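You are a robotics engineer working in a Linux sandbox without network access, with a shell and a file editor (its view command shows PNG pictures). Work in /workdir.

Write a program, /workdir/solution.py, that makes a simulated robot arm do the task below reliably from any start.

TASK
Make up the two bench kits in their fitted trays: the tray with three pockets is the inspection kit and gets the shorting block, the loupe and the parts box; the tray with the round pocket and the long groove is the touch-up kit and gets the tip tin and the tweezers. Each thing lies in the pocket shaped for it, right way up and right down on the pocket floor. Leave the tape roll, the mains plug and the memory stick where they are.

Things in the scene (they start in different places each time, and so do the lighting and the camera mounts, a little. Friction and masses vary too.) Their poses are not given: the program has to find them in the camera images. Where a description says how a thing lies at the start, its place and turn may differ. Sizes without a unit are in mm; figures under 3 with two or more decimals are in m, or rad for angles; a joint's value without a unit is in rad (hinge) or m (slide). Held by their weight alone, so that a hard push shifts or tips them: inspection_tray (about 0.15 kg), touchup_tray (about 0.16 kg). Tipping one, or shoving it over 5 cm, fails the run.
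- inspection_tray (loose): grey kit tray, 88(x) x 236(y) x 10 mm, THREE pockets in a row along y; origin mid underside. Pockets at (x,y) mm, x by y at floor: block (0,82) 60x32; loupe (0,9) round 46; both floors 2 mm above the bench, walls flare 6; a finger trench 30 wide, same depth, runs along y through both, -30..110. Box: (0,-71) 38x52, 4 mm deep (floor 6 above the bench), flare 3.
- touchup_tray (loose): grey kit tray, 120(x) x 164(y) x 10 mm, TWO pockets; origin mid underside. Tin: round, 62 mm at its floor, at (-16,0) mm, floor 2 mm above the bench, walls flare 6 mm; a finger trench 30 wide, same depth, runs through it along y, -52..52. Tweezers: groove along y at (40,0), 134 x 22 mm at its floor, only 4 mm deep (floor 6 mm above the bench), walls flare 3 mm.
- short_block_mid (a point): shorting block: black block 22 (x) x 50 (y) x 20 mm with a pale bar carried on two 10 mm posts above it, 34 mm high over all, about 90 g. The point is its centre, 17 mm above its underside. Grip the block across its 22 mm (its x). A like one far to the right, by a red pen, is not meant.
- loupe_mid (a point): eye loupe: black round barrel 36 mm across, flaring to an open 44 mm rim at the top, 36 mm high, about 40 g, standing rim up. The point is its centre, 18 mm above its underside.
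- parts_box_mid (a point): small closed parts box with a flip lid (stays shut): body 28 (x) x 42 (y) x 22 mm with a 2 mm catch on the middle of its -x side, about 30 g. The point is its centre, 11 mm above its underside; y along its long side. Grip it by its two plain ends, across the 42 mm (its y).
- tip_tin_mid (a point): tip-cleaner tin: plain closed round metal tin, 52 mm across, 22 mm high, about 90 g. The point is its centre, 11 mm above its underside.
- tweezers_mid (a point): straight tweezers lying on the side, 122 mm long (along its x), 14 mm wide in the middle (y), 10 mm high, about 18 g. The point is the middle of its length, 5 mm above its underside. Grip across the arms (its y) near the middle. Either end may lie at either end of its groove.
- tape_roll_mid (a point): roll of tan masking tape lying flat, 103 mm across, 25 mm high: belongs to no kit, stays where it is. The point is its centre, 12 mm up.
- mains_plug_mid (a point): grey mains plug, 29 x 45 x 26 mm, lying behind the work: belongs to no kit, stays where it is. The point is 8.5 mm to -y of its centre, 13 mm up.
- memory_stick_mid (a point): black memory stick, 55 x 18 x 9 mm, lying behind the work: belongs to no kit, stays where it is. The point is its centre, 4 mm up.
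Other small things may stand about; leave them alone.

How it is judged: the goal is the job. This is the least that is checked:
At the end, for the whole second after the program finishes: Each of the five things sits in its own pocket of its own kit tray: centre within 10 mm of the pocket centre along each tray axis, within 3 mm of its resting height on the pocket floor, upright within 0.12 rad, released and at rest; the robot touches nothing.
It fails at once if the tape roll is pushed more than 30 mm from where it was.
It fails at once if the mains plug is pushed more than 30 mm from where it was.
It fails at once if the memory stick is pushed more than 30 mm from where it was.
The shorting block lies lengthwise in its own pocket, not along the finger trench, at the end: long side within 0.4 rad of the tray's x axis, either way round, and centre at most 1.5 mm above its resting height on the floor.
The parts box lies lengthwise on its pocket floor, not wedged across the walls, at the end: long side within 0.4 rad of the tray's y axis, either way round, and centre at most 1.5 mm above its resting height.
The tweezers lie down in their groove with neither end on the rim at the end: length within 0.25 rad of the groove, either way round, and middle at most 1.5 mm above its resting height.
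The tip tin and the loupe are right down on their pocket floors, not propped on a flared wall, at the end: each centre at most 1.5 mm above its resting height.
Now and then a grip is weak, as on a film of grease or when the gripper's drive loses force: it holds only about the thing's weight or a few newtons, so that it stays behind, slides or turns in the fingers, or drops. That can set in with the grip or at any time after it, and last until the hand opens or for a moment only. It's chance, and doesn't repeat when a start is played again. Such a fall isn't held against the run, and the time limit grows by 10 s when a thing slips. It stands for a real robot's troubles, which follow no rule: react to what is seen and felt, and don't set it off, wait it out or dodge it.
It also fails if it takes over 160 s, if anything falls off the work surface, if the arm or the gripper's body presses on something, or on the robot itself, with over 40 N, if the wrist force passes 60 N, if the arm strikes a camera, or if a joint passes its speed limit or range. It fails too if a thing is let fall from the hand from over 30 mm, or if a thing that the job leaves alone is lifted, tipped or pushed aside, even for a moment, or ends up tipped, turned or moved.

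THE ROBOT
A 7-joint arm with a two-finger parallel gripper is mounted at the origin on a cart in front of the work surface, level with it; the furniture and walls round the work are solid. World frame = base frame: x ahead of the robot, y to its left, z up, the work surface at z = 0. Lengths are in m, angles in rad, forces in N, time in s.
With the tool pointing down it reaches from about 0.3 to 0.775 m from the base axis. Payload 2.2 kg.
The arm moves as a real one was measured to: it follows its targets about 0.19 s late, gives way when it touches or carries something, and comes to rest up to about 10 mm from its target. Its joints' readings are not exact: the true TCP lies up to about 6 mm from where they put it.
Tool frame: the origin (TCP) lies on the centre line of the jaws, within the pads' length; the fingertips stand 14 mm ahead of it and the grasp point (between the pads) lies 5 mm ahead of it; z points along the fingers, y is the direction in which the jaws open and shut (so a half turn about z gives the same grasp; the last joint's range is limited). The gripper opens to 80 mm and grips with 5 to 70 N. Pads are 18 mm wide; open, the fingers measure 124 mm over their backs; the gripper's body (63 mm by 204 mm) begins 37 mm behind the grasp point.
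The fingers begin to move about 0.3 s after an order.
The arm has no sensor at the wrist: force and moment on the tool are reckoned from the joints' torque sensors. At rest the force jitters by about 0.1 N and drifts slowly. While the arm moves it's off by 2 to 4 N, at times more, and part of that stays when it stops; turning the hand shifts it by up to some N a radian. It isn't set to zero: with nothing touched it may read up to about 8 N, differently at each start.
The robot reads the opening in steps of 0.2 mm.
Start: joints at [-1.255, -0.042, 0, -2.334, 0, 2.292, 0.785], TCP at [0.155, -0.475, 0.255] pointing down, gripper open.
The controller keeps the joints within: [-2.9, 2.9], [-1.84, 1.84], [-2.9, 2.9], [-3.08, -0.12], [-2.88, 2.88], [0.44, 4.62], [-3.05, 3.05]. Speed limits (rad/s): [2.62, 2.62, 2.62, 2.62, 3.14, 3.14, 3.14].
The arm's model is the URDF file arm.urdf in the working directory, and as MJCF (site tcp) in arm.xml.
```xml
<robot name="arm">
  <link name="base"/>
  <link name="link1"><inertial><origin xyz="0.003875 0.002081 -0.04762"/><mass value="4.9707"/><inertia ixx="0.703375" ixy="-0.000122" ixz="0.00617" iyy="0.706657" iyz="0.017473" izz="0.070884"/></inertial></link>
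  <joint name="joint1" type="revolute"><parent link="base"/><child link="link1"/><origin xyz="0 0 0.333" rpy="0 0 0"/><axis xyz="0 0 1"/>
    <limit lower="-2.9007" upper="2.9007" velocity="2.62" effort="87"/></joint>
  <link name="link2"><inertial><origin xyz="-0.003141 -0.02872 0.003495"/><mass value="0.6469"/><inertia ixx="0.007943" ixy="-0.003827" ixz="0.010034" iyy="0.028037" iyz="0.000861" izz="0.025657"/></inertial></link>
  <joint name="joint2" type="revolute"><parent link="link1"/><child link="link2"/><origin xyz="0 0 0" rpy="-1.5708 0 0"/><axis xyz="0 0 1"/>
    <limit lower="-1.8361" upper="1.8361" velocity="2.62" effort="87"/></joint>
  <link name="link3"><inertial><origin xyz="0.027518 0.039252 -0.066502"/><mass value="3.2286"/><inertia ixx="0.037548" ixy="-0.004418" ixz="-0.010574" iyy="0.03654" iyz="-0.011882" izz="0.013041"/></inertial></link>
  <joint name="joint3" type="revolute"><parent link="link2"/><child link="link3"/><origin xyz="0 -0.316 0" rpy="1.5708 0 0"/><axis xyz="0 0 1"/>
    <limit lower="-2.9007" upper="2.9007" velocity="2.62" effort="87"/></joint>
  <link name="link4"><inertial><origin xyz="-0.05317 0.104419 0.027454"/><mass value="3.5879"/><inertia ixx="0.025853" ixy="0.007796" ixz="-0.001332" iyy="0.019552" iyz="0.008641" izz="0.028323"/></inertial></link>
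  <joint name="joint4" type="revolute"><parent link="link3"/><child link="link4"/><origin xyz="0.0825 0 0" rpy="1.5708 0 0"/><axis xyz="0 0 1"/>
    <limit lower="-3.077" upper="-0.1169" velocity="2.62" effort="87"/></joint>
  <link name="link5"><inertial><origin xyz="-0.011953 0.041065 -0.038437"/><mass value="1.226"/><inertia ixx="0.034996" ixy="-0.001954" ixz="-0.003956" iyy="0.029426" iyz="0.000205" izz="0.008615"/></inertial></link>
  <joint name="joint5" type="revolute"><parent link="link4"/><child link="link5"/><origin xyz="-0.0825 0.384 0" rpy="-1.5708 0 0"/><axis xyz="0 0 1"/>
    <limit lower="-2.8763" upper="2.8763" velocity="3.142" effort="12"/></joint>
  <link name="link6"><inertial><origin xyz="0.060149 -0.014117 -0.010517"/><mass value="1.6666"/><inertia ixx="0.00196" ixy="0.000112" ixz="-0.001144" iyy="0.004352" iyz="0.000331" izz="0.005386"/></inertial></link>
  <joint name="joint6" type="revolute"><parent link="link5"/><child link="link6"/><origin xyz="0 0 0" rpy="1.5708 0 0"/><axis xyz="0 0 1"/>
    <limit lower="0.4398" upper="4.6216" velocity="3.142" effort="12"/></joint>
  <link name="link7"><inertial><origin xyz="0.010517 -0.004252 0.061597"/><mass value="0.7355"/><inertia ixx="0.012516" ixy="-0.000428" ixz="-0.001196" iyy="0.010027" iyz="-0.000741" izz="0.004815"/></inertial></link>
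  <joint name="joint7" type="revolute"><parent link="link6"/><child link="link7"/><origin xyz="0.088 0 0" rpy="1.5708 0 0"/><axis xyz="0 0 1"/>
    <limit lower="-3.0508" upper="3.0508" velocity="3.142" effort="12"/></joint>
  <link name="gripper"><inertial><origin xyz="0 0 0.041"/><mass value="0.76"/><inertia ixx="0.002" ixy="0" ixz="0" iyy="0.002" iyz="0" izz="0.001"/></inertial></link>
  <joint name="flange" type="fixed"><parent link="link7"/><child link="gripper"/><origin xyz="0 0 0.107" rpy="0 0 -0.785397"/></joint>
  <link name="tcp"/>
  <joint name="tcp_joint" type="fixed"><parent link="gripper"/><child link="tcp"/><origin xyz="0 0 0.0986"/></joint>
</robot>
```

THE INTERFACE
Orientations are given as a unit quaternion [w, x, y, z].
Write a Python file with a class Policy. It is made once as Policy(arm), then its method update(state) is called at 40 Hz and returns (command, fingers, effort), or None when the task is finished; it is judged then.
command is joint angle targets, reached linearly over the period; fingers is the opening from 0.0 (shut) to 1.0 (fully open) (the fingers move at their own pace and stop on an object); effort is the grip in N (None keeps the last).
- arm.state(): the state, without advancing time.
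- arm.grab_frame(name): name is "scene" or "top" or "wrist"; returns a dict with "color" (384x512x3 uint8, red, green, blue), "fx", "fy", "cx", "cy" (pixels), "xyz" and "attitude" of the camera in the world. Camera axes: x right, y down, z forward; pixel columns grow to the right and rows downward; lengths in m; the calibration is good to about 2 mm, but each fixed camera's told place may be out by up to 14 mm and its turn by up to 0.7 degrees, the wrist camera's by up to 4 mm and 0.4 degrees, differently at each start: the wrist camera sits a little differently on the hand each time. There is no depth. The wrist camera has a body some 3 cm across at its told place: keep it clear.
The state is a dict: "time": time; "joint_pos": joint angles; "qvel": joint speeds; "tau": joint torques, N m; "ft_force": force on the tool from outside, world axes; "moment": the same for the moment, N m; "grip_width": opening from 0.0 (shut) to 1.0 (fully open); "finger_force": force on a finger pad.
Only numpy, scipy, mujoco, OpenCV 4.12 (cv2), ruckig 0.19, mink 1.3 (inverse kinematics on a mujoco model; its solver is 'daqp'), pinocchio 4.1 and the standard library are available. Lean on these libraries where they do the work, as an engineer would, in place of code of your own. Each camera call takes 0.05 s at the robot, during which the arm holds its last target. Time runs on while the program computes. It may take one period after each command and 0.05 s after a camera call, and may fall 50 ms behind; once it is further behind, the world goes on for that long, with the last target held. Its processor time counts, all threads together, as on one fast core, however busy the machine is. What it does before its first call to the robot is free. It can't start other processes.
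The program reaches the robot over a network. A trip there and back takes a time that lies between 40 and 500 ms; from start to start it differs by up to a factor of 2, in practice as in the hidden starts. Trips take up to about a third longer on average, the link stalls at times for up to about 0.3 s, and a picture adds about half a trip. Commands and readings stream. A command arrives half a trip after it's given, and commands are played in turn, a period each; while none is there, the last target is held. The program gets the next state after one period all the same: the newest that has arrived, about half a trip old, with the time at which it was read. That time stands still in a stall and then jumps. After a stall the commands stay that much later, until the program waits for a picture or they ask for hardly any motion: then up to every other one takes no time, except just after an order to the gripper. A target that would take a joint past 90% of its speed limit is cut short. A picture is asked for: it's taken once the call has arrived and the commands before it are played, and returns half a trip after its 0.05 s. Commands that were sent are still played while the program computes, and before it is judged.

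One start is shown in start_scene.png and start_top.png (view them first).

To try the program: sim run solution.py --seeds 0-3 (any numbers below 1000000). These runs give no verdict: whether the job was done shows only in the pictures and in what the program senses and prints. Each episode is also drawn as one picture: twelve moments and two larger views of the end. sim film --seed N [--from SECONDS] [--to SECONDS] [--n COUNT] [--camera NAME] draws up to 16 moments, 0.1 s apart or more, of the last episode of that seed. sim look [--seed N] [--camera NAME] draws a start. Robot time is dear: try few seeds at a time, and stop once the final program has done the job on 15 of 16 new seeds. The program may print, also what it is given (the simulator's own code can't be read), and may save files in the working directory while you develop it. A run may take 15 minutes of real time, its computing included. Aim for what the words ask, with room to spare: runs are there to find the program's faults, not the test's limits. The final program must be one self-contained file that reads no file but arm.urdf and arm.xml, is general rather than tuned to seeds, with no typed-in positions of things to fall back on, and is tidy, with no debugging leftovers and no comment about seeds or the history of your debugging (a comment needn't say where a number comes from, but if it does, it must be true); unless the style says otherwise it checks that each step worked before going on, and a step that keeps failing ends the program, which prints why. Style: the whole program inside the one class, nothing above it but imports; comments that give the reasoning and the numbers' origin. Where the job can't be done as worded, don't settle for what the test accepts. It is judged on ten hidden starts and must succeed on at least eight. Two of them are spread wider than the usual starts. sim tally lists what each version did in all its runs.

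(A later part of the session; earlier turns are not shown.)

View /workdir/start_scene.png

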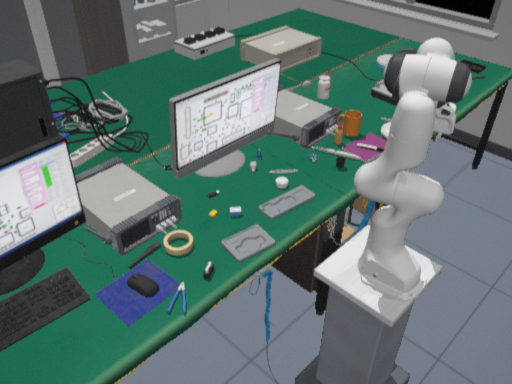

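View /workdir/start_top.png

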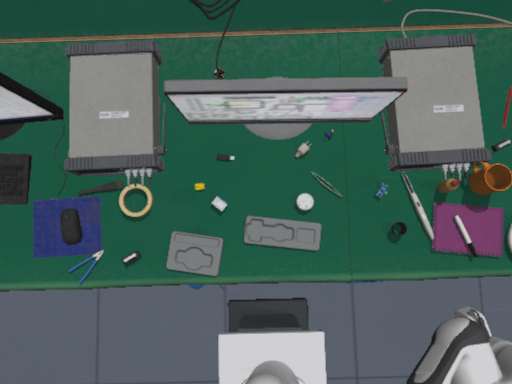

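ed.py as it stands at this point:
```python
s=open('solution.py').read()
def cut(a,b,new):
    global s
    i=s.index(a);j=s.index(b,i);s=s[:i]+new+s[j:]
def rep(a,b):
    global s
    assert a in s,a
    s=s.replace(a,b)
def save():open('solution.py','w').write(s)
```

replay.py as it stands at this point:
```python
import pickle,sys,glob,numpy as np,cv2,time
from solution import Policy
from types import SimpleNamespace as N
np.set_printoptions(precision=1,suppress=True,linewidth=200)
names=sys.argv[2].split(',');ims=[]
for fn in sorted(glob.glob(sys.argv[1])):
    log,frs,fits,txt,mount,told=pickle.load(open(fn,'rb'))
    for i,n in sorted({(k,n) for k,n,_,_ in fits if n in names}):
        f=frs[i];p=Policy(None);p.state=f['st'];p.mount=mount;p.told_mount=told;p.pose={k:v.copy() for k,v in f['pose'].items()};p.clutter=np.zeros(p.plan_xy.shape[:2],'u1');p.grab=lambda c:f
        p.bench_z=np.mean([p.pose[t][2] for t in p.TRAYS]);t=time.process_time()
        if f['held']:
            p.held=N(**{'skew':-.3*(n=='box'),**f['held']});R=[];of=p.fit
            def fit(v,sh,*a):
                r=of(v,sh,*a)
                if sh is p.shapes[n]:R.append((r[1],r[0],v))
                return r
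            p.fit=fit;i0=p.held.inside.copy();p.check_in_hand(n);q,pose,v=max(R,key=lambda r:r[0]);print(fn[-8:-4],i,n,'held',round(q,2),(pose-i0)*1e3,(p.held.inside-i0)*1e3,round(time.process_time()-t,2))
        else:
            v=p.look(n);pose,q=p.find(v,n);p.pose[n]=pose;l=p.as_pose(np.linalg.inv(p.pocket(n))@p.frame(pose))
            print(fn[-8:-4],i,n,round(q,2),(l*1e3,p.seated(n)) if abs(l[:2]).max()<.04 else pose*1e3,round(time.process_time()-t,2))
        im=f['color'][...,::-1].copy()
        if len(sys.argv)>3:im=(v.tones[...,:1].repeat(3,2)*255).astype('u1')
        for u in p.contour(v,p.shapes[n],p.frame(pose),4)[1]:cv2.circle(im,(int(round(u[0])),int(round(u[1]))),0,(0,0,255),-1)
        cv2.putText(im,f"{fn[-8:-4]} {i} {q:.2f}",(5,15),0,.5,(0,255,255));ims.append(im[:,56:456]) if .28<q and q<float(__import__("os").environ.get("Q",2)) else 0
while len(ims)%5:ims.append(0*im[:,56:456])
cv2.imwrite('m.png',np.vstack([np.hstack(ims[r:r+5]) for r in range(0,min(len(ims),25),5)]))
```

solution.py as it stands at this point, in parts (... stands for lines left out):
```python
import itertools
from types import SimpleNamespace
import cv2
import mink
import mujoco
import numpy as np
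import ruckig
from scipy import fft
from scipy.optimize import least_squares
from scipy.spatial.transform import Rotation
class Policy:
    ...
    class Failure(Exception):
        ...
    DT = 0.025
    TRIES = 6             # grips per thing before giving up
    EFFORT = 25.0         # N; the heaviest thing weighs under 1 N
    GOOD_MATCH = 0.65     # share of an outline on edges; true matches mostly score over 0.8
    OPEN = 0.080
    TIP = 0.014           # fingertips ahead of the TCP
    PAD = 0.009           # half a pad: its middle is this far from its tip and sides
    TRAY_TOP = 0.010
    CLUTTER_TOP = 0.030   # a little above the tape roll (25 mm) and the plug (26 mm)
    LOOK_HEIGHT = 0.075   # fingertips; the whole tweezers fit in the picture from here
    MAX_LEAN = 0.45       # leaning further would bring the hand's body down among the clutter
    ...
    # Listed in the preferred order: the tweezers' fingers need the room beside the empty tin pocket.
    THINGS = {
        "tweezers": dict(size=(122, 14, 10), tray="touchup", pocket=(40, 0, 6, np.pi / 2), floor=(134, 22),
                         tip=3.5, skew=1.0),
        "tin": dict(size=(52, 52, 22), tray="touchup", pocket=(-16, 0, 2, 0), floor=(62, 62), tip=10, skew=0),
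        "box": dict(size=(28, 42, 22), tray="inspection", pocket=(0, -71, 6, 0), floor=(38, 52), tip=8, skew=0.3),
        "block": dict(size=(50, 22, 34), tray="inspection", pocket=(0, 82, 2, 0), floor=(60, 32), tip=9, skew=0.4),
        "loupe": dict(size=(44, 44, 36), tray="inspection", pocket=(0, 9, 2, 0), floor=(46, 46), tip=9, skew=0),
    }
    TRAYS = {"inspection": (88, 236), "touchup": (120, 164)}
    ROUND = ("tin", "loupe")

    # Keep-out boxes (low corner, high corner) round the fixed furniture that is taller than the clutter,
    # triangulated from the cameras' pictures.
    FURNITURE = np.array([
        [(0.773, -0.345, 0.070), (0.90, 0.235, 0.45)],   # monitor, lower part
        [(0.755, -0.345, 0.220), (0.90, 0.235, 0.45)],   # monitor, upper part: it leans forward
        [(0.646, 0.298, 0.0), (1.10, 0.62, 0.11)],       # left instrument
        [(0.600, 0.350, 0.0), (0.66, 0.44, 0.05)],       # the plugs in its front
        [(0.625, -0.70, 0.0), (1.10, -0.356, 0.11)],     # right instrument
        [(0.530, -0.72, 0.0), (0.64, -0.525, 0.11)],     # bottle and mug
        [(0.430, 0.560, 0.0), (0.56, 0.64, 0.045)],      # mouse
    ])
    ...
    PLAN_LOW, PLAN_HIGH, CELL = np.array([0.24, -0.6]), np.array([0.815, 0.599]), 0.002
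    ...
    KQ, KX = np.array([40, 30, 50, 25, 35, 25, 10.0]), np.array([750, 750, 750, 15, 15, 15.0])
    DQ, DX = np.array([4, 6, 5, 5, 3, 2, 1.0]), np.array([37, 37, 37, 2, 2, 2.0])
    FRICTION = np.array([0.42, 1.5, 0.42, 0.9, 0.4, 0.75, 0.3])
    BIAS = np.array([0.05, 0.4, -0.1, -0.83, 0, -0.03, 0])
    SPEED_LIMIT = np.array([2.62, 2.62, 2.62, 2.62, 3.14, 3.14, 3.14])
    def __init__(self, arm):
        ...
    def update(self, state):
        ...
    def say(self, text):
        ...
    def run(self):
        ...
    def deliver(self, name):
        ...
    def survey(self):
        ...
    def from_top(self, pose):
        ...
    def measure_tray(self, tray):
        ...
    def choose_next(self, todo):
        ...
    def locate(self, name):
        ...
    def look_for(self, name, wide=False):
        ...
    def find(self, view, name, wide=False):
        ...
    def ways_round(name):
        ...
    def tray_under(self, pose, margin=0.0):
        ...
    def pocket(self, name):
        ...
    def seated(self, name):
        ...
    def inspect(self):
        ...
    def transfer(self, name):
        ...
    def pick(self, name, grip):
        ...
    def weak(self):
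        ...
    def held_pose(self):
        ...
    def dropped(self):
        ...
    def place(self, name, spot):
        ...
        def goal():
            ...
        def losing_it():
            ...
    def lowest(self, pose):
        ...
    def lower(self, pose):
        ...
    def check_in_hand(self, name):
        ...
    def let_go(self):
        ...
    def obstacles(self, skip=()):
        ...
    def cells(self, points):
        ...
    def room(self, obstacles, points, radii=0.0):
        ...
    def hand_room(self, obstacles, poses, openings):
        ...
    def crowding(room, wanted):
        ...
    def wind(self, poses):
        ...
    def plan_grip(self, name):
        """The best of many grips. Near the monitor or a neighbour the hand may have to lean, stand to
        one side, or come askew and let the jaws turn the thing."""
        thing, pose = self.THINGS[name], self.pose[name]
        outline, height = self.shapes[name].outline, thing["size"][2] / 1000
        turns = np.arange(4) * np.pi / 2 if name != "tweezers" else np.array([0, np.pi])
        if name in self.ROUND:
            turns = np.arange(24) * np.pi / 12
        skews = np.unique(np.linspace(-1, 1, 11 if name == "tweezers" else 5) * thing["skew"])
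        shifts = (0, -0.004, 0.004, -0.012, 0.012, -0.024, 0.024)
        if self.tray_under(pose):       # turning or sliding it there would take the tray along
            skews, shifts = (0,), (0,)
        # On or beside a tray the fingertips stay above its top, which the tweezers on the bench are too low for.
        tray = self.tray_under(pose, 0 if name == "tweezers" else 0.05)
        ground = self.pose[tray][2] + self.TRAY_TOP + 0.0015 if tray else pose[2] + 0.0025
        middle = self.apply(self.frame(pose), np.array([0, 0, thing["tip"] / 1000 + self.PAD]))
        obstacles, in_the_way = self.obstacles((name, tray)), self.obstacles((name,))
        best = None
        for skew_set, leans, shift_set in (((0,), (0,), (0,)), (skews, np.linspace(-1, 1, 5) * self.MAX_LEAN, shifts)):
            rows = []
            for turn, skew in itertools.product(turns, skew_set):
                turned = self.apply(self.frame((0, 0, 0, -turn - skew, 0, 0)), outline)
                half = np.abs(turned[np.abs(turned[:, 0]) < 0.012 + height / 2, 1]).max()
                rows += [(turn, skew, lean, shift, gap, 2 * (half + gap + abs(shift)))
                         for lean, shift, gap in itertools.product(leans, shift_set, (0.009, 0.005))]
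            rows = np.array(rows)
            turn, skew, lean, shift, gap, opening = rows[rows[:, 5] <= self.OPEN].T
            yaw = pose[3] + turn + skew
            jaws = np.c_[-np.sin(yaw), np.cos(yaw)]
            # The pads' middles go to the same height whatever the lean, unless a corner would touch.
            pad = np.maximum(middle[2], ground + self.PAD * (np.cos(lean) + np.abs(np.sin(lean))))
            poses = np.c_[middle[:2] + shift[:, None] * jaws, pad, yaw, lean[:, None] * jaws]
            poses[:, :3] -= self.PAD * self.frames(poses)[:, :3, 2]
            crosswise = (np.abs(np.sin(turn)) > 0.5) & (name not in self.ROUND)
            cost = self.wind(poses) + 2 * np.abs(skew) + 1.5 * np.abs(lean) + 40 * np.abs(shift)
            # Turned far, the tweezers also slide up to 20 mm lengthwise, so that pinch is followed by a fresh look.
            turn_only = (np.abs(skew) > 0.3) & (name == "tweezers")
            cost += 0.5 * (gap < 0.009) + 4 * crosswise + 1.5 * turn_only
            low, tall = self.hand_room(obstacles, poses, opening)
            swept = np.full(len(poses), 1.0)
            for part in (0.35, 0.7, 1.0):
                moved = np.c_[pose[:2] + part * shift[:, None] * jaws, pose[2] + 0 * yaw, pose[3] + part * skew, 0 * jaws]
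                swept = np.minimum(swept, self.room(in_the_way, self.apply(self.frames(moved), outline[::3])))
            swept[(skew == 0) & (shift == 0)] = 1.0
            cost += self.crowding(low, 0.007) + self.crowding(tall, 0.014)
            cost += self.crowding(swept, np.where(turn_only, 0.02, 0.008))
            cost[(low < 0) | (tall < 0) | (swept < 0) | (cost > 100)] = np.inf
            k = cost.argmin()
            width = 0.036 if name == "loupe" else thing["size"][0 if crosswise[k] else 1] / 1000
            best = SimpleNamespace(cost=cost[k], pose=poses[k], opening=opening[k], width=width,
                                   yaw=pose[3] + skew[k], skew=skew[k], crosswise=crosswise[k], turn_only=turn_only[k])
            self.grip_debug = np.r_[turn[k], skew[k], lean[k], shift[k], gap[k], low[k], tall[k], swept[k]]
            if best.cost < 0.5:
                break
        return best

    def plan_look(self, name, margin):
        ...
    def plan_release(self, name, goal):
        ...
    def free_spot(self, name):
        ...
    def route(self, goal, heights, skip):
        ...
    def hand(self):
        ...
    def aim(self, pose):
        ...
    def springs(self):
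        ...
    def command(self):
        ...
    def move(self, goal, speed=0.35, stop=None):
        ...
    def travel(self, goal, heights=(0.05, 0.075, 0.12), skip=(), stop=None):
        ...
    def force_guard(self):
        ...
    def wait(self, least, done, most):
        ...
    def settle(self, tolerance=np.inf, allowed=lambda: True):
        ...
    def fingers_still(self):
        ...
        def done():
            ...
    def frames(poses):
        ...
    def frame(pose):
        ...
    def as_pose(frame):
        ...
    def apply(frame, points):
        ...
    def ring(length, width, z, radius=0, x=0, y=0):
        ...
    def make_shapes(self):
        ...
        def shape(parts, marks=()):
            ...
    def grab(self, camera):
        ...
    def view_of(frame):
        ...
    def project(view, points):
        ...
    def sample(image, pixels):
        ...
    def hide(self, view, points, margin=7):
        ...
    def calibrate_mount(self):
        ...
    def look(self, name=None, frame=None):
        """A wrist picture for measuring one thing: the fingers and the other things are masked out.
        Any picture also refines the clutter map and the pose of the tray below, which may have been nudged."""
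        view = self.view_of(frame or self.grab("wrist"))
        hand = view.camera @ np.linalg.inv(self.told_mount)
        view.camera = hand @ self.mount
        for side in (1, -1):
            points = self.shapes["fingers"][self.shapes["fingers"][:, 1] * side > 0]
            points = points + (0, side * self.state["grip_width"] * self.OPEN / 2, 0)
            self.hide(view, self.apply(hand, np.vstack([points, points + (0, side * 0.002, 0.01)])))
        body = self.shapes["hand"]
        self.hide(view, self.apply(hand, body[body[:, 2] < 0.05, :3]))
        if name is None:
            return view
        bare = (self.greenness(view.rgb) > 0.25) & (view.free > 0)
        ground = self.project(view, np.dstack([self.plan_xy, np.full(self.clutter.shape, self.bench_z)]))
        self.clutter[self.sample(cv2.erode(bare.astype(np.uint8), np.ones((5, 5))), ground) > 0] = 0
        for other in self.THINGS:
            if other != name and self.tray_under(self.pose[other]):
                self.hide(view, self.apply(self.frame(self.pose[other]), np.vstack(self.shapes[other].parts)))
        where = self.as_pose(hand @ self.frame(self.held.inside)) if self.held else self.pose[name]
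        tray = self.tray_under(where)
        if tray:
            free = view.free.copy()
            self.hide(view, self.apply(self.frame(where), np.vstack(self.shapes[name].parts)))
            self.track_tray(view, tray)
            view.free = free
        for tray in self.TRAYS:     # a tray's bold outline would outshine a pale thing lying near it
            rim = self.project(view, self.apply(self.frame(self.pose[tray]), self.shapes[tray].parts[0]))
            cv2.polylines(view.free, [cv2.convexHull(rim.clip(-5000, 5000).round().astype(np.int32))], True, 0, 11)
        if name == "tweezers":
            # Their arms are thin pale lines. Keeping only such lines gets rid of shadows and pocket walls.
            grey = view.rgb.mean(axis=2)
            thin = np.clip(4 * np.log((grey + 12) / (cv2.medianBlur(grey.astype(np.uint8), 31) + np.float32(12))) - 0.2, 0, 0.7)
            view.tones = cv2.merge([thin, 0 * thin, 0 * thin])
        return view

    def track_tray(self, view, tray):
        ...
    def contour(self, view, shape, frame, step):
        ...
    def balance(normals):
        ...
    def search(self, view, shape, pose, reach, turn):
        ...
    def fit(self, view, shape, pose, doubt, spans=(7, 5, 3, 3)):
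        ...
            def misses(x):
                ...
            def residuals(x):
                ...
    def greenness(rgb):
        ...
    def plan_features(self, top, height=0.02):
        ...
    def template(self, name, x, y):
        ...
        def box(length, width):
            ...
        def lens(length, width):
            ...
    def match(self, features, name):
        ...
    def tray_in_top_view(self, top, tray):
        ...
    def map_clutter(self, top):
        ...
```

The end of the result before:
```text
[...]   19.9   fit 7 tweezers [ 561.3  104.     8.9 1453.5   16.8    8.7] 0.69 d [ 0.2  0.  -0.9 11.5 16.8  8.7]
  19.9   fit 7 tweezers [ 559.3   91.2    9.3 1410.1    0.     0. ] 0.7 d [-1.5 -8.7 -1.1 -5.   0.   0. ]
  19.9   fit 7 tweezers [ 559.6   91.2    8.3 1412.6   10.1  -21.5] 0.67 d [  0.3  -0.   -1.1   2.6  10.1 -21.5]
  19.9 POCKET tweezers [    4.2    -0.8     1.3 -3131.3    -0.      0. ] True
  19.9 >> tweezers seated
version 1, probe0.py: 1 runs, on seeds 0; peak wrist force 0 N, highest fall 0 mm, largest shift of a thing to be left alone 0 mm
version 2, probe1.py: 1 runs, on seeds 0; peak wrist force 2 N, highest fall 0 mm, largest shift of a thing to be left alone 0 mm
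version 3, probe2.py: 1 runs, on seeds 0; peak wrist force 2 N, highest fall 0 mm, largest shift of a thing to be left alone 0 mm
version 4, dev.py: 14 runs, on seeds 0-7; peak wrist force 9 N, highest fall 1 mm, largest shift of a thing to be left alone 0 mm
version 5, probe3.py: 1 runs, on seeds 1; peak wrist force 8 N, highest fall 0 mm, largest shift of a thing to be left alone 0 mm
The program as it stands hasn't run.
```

```bash
cd /workdir && cp runs/*.pkl old/ && cat > inh.py <<'E'
import pickle,sys,glob,numpy as np,cv2,time
from solution import Policy
from types import SimpleNamespace as N
np.set_printoptions(precision=1,suppress=True,linewidth=200)
names=sys.argv[2].split(',');ims=[]
for fn in sorted(glob.glob(sys.argv[1])):
    log,frs,fits,txt,mount,told=pickle.load(open(fn,'rb'))
    for i,f in enumerate(frs):
        if not f['held'] or f['held']['name'] not in names:continue
        n=f['held']['name']
        p=Policy(None);p.state=f['st'];p.mount=mount;p.told_mount=told;p.pose={k:v.copy() for k,v in f['pose'].items()};p.clutter=np.zeros(p.plan_xy.shape[:2],'u1');p.grab=lambda c:f
        p.bench_z=np.mean([p.pose[t][2] for t in p.TRAYS]);t=time.process_time()
        p.held=N(**{'skew':-.3*(n=='box'),**f['held']});R=[];of=p.fit
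        def fit(v,sh,*a):
            r=of(v,sh,*a)
            if sh is p.shapes[n]:R.append((r[1],r[0],v))
            return r
        p.fit=fit;i0=p.held.inside.copy();p.check_in_hand(n);q,pose,v=R[0];print(fn[-8:-4],i,n,np.round([r[0] for r in R],2)*100,(pose-i0)*1e3,(p.held.inside-i0)*1e3,round(time.process_time()-t,2))
        im=f['color'][...,::-1].copy()
        if len(sys.argv)>3:im=(v.tones[...,:1].repeat(3,2)*255).astype('u1')
        im[v.free==0,2]=np.minimum(im[v.free==0,2].astype(int)+50,255)
        for u in p.contour(v,p.shapes[n],p.frame(i0),4)[1]:cv2.circle(im,(int(round(u[0])),int(round(u[1]))),0,(0,255,255),-1)
        cv2.putText(im,f"{fn[-8:-4]} {i} {q:.2f}",(105,75),0,.5,(0,255,255));ims.append(cv2.resize(im[60:,96:416],None,fx=1.25,fy=1.25))
while len(ims)%5:ims.append(0*ims[0])
cv2.imwrite('m.png',np.vstack([np.hstack(ims[r:r+5]) for r in range(0,min(len(ims),20),5)]))
E
python inh.py 'old/*.pkl' tweezers,tin
```

View /workdir/m.png

```text
1194 6 tweezers [84.] [-1.  -0.  -0.1  6.1  0.   1.2] [0. 0. 0. 0. 0. 0.] 0.11
  29.5 s  the tin has shifted in the fingers
1194 9 tin [59. 59. 59. 58. 19. 32. 44. 16. 77.] [-0.2  0.1  0.6  0.   0.  -1. ] [ -4.6   0.1  -1.1   0.    0.  504.5] 0.75
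  13.3 s  the tin has shifted in the fingers
2311 6 tin [51. 52. 27. 17. 16. 38. 35. 15. 75.] [-1.6  0.  -1.4  0.   0.  21.3] [ -5.6   0.   -0.8   0.    0.  503.3] 0.69
  68.6 s  the tweezers has shifted in the fingers
2311 18 tweezers [58. 60. 41. 70. 28.] [-2.9 -0.1  0.  -4.4  0.   0.1] [-18.9   0.1   0.1  19.2   0.   -0.5] 0.57
  80.2 s  the tweezers has shifted in the fingers
2311 20 tweezers [79.] [-4.3  0.4  0.  -5.1  0.  -0.3] [-4.3  0.4  0.  -5.1  0.  -0.3] 0.14
2570 6 tweezers [91.] [-1.1  0.1 -0.1 -1.4  0.   1.2] [0. 0. 0. 0. 0. 0.] 0.14
  32.6 s  the tin has shifted in the fingers
2570 10 tin [56. 58. 11. 61. 19. 34. 41. 12. 80.] [-1.1  0.   0.9  0.   0.   5.6] [ -5.6  -0.2  -1.1   0.    0.  503.6] 0.88
  15.1 s  the tweezers has shifted in the fingers
4573 6 tweezers [74. 65. 43. 69. 65.] [-3.9  0.2 -0.  14.   0.  -0.2] [-3.9  0.2 -0.  14.   0.  -0.2] 0.37
  28.0 s  can't make out the tin in the fingers (match 0.40)
4573 9 tin [40. 23. 40. 19.  0. 23. 38.  0. 39.] [ 1.1  0.2  0.6  0.   0.  -2.9] [0. 0. 0. 0. 0. 0.] 0.6
  12.6 s  can't make out the tin in the fingers (match 0.61)
5368 6 tin [61. 62. 61. 62. 25. 33. 50. 12. 74.] [-1.   0.1  0.   0.   0.  -1.1] [0. 0. 0. 0. 0. 0.] 0.72
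5368 19 tweezers [85.] [ 1.4  0.1 -0.  19.6  0.   1. ] [0. 0. 0. 0. 0. 0.] 0.18
6547 6 tweezers [97.] [-1.1  0.1 -0.1  5.5  0.   0.9] [0. 0. 0. 0. 0. 0.] 0.12
  31.4 s  can't make out the tin in the fingers (match 0.31)
6547 9 tin [31. 32. 30. 17.  5.  5. 28.  2. 23.] [ 1.2 -0.2  0.8  0.   0.  -3.6] [0. 0. 0. 0. 0. 0.] 0.74
  14.9 s  the tweezers has shifted in the fingers
8709 7 tweezers [68. 76.] [-0.3  0.2 -0.   0.6  0.   0.2] [-5.  -0.   0.1 11.8  0.  -0.9] 0.42
  72.9 s  can't make out the tin in the fingers (match 0.40)
8709 19 tin [40. 20. 40. 21. 18. 21. 33.  9. 36.] [ 1.8 -0.2  0.6  0.   0.  -2.7] [0. 0. 0. 0. 0. 0.] 0.92
  14.2 s  can't make out the tin in the fingers (match 0.58)
9932 6 tin [58. 58. 57. 58. 18. 37. 43. 19. 71.] [-1.  -0.2  0.4  0.   0.  -1.5] [0. 0. 0. 0. 0. 0.] 0.64
9932 15 tweezers [100.] [-1.5  0.  -0.1 12.1  0.   0.4] [0. 0. 0. 0. 0. 0.] 0.23
```

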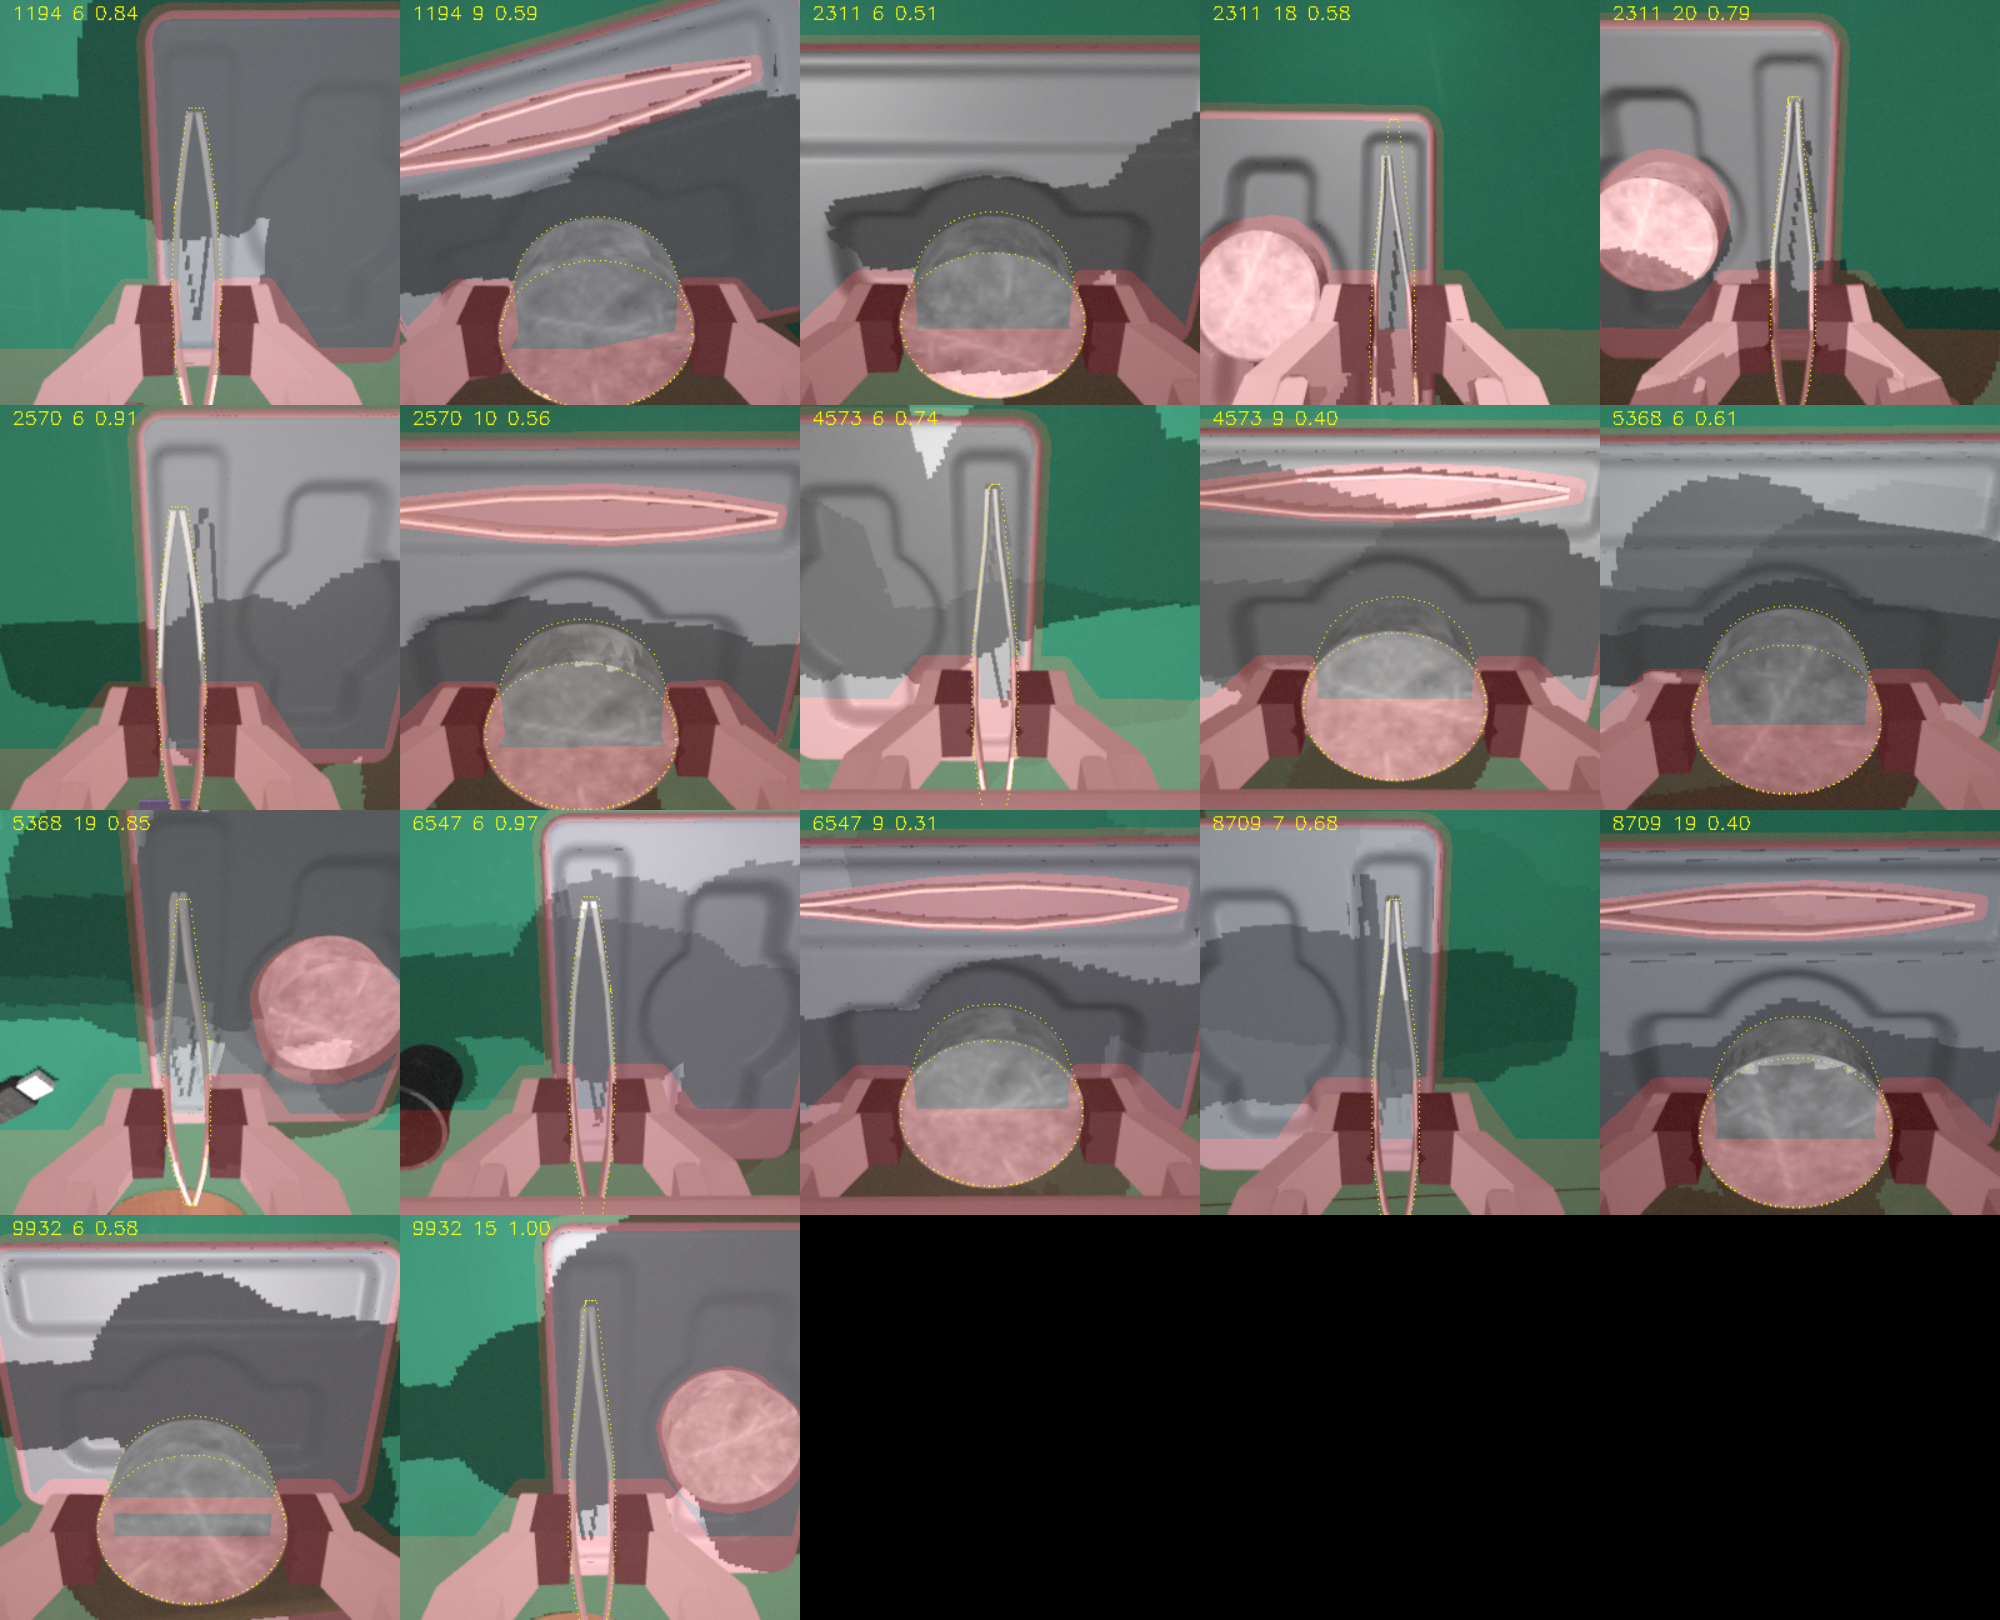

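```bash
cd /workdir && python - <<'E'
from ed import *
rep('''        body = self.shapes["hand"]
        self.hide(view, self.apply(hand, body[body[:, 2] < 0.05, :3]))
''','''        self.hide(view, self.apply(hand, self.ring(40, 204, 46)))       # the underside of the hand's body
''')
rep('"loupe": dict(size=(44, 44, 36)','"loupe": dict(size=(36, 36, 36)')
rep('''width = 0.036 if name == "loupe" else thing["size"][0 if crosswise[k] else 1] / 1000''','''width = thing["size"][0 if crosswise[k] else 1] / 1000''')
save()
E
python inh.py 'old/*.pkl' tweezers,tin
```

View /workdir/m.png

```text
1194 6 tweezers [87.] [-1.  -0.2 -0.2  9.1  0.   1. ] [0. 0. 0. 0. 0. 0.] 0.1
1194 9 tin [72. 72. 73. 72. 12. 25. 39. 18. 67.] [-0.3  0.2  0.2  0.   0.  -7.3] [0. 0. 0. 0. 0. 0.] 0.98
2311 6 tin [75. 81. 72. 16. 23. 30. 45. 14. 72.] [-1.6  0.  -0.4  0.   0.  34.9] [0. 0. 0. 0. 0. 0.] 0.85
  68.6 s  the tweezers has shifted in the fingers
2311 18 tweezers [46. 62. 49. 74. 32.] [-0.2 -0.5 -0.1  4.3  0.  -0. ] [-20.3  -0.1   0.1  26.8   0.   -0.6] 0.69
2311 20 tweezers [90.] [-1.5  0.2 -0.1 -4.7  0.   0.1] [0. 0. 0. 0. 0. 0.] 0.14
2570 6 tweezers [91.] [-1.1 -0.1 -0.2  2.5  0.   0.5] [0. 0. 0. 0. 0. 0.] 0.13
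2570 10 tin [72. 72. 52. 72. 12. 29. 35. 12. 69.] [-1.2  0.1  0.3  0.   0.  -8.6] [0. 0. 0. 0. 0. 0.] 1.09
  15.1 s  the tweezers has shifted in the fingers
4573 6 tweezers [73. 67. 48. 71. 66.] [-3.9  0.3 -0.  12.   0.  -0.3] [-3.9  0.3 -0.  12.   0.  -0.3] 0.46
  28.0 s  can't make out the tin in the fingers (match 0.47)
4573 9 tin [47. 50. 48. 17. 49. 14. 29.  0. 37.] [1.3 0.1 1.2 0.  0.  1. ] [0. 0. 0. 0. 0. 0.] 0.85
5368 6 tin [72. 72. 72. 72. 15. 36. 50. 11. 71.] [-1.1  0.1 -0.6  0.   0.  -9.3] [0. 0. 0. 0. 0. 0.] 0.81
5368 19 tweezers [90.] [ 1.4  0.1  0.2 18.7  0.   4.1] [0. 0. 0. 0. 0. 0.] 0.22
6547 6 tweezers [97.] [-1.1  0.2 -0.1  4.9  0.   1. ] [0. 0. 0. 0. 0. 0.] 0.12
  31.4 s  can't make out the tin in the fingers (match 0.46)
6547 9 tin [46. 46. 44. 18.  3. 19. 23.  5. 20.] [1.2 0.1 1.5 0.  0.  4.9] [0. 0. 0. 0. 0. 0.] 1.01
8709 7 tweezers [73. 78. 71. 78. 75.] [-0.3  0.4 -0.1  6.5  0.   0.6] [0. 0. 0. 0. 0. 0.] 0.6
  72.9 s  can't make out the tin in the fingers (match 0.59)
8709 19 tin [59. 44. 60. 32. 11. 18. 25.  8. 29.] [ 1.3  0.2  1.   0.   0.  13.3] [0. 0. 0. 0. 0. 0.] 1.08
9932 6 tin [72. 70. 70. 71.  9. 38. 49.  9. 62.] [ -1.2  -0.2  -0.3   0.    0.  -12.5] [0. 0. 0. 0. 0. 0.] 0.78
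9932 15 tweezers [99.] [-1.5 -0.1 -0.1 17.5  0.  -0. ] [0. 0. 0. 0. 0. 0.] 0.18
```

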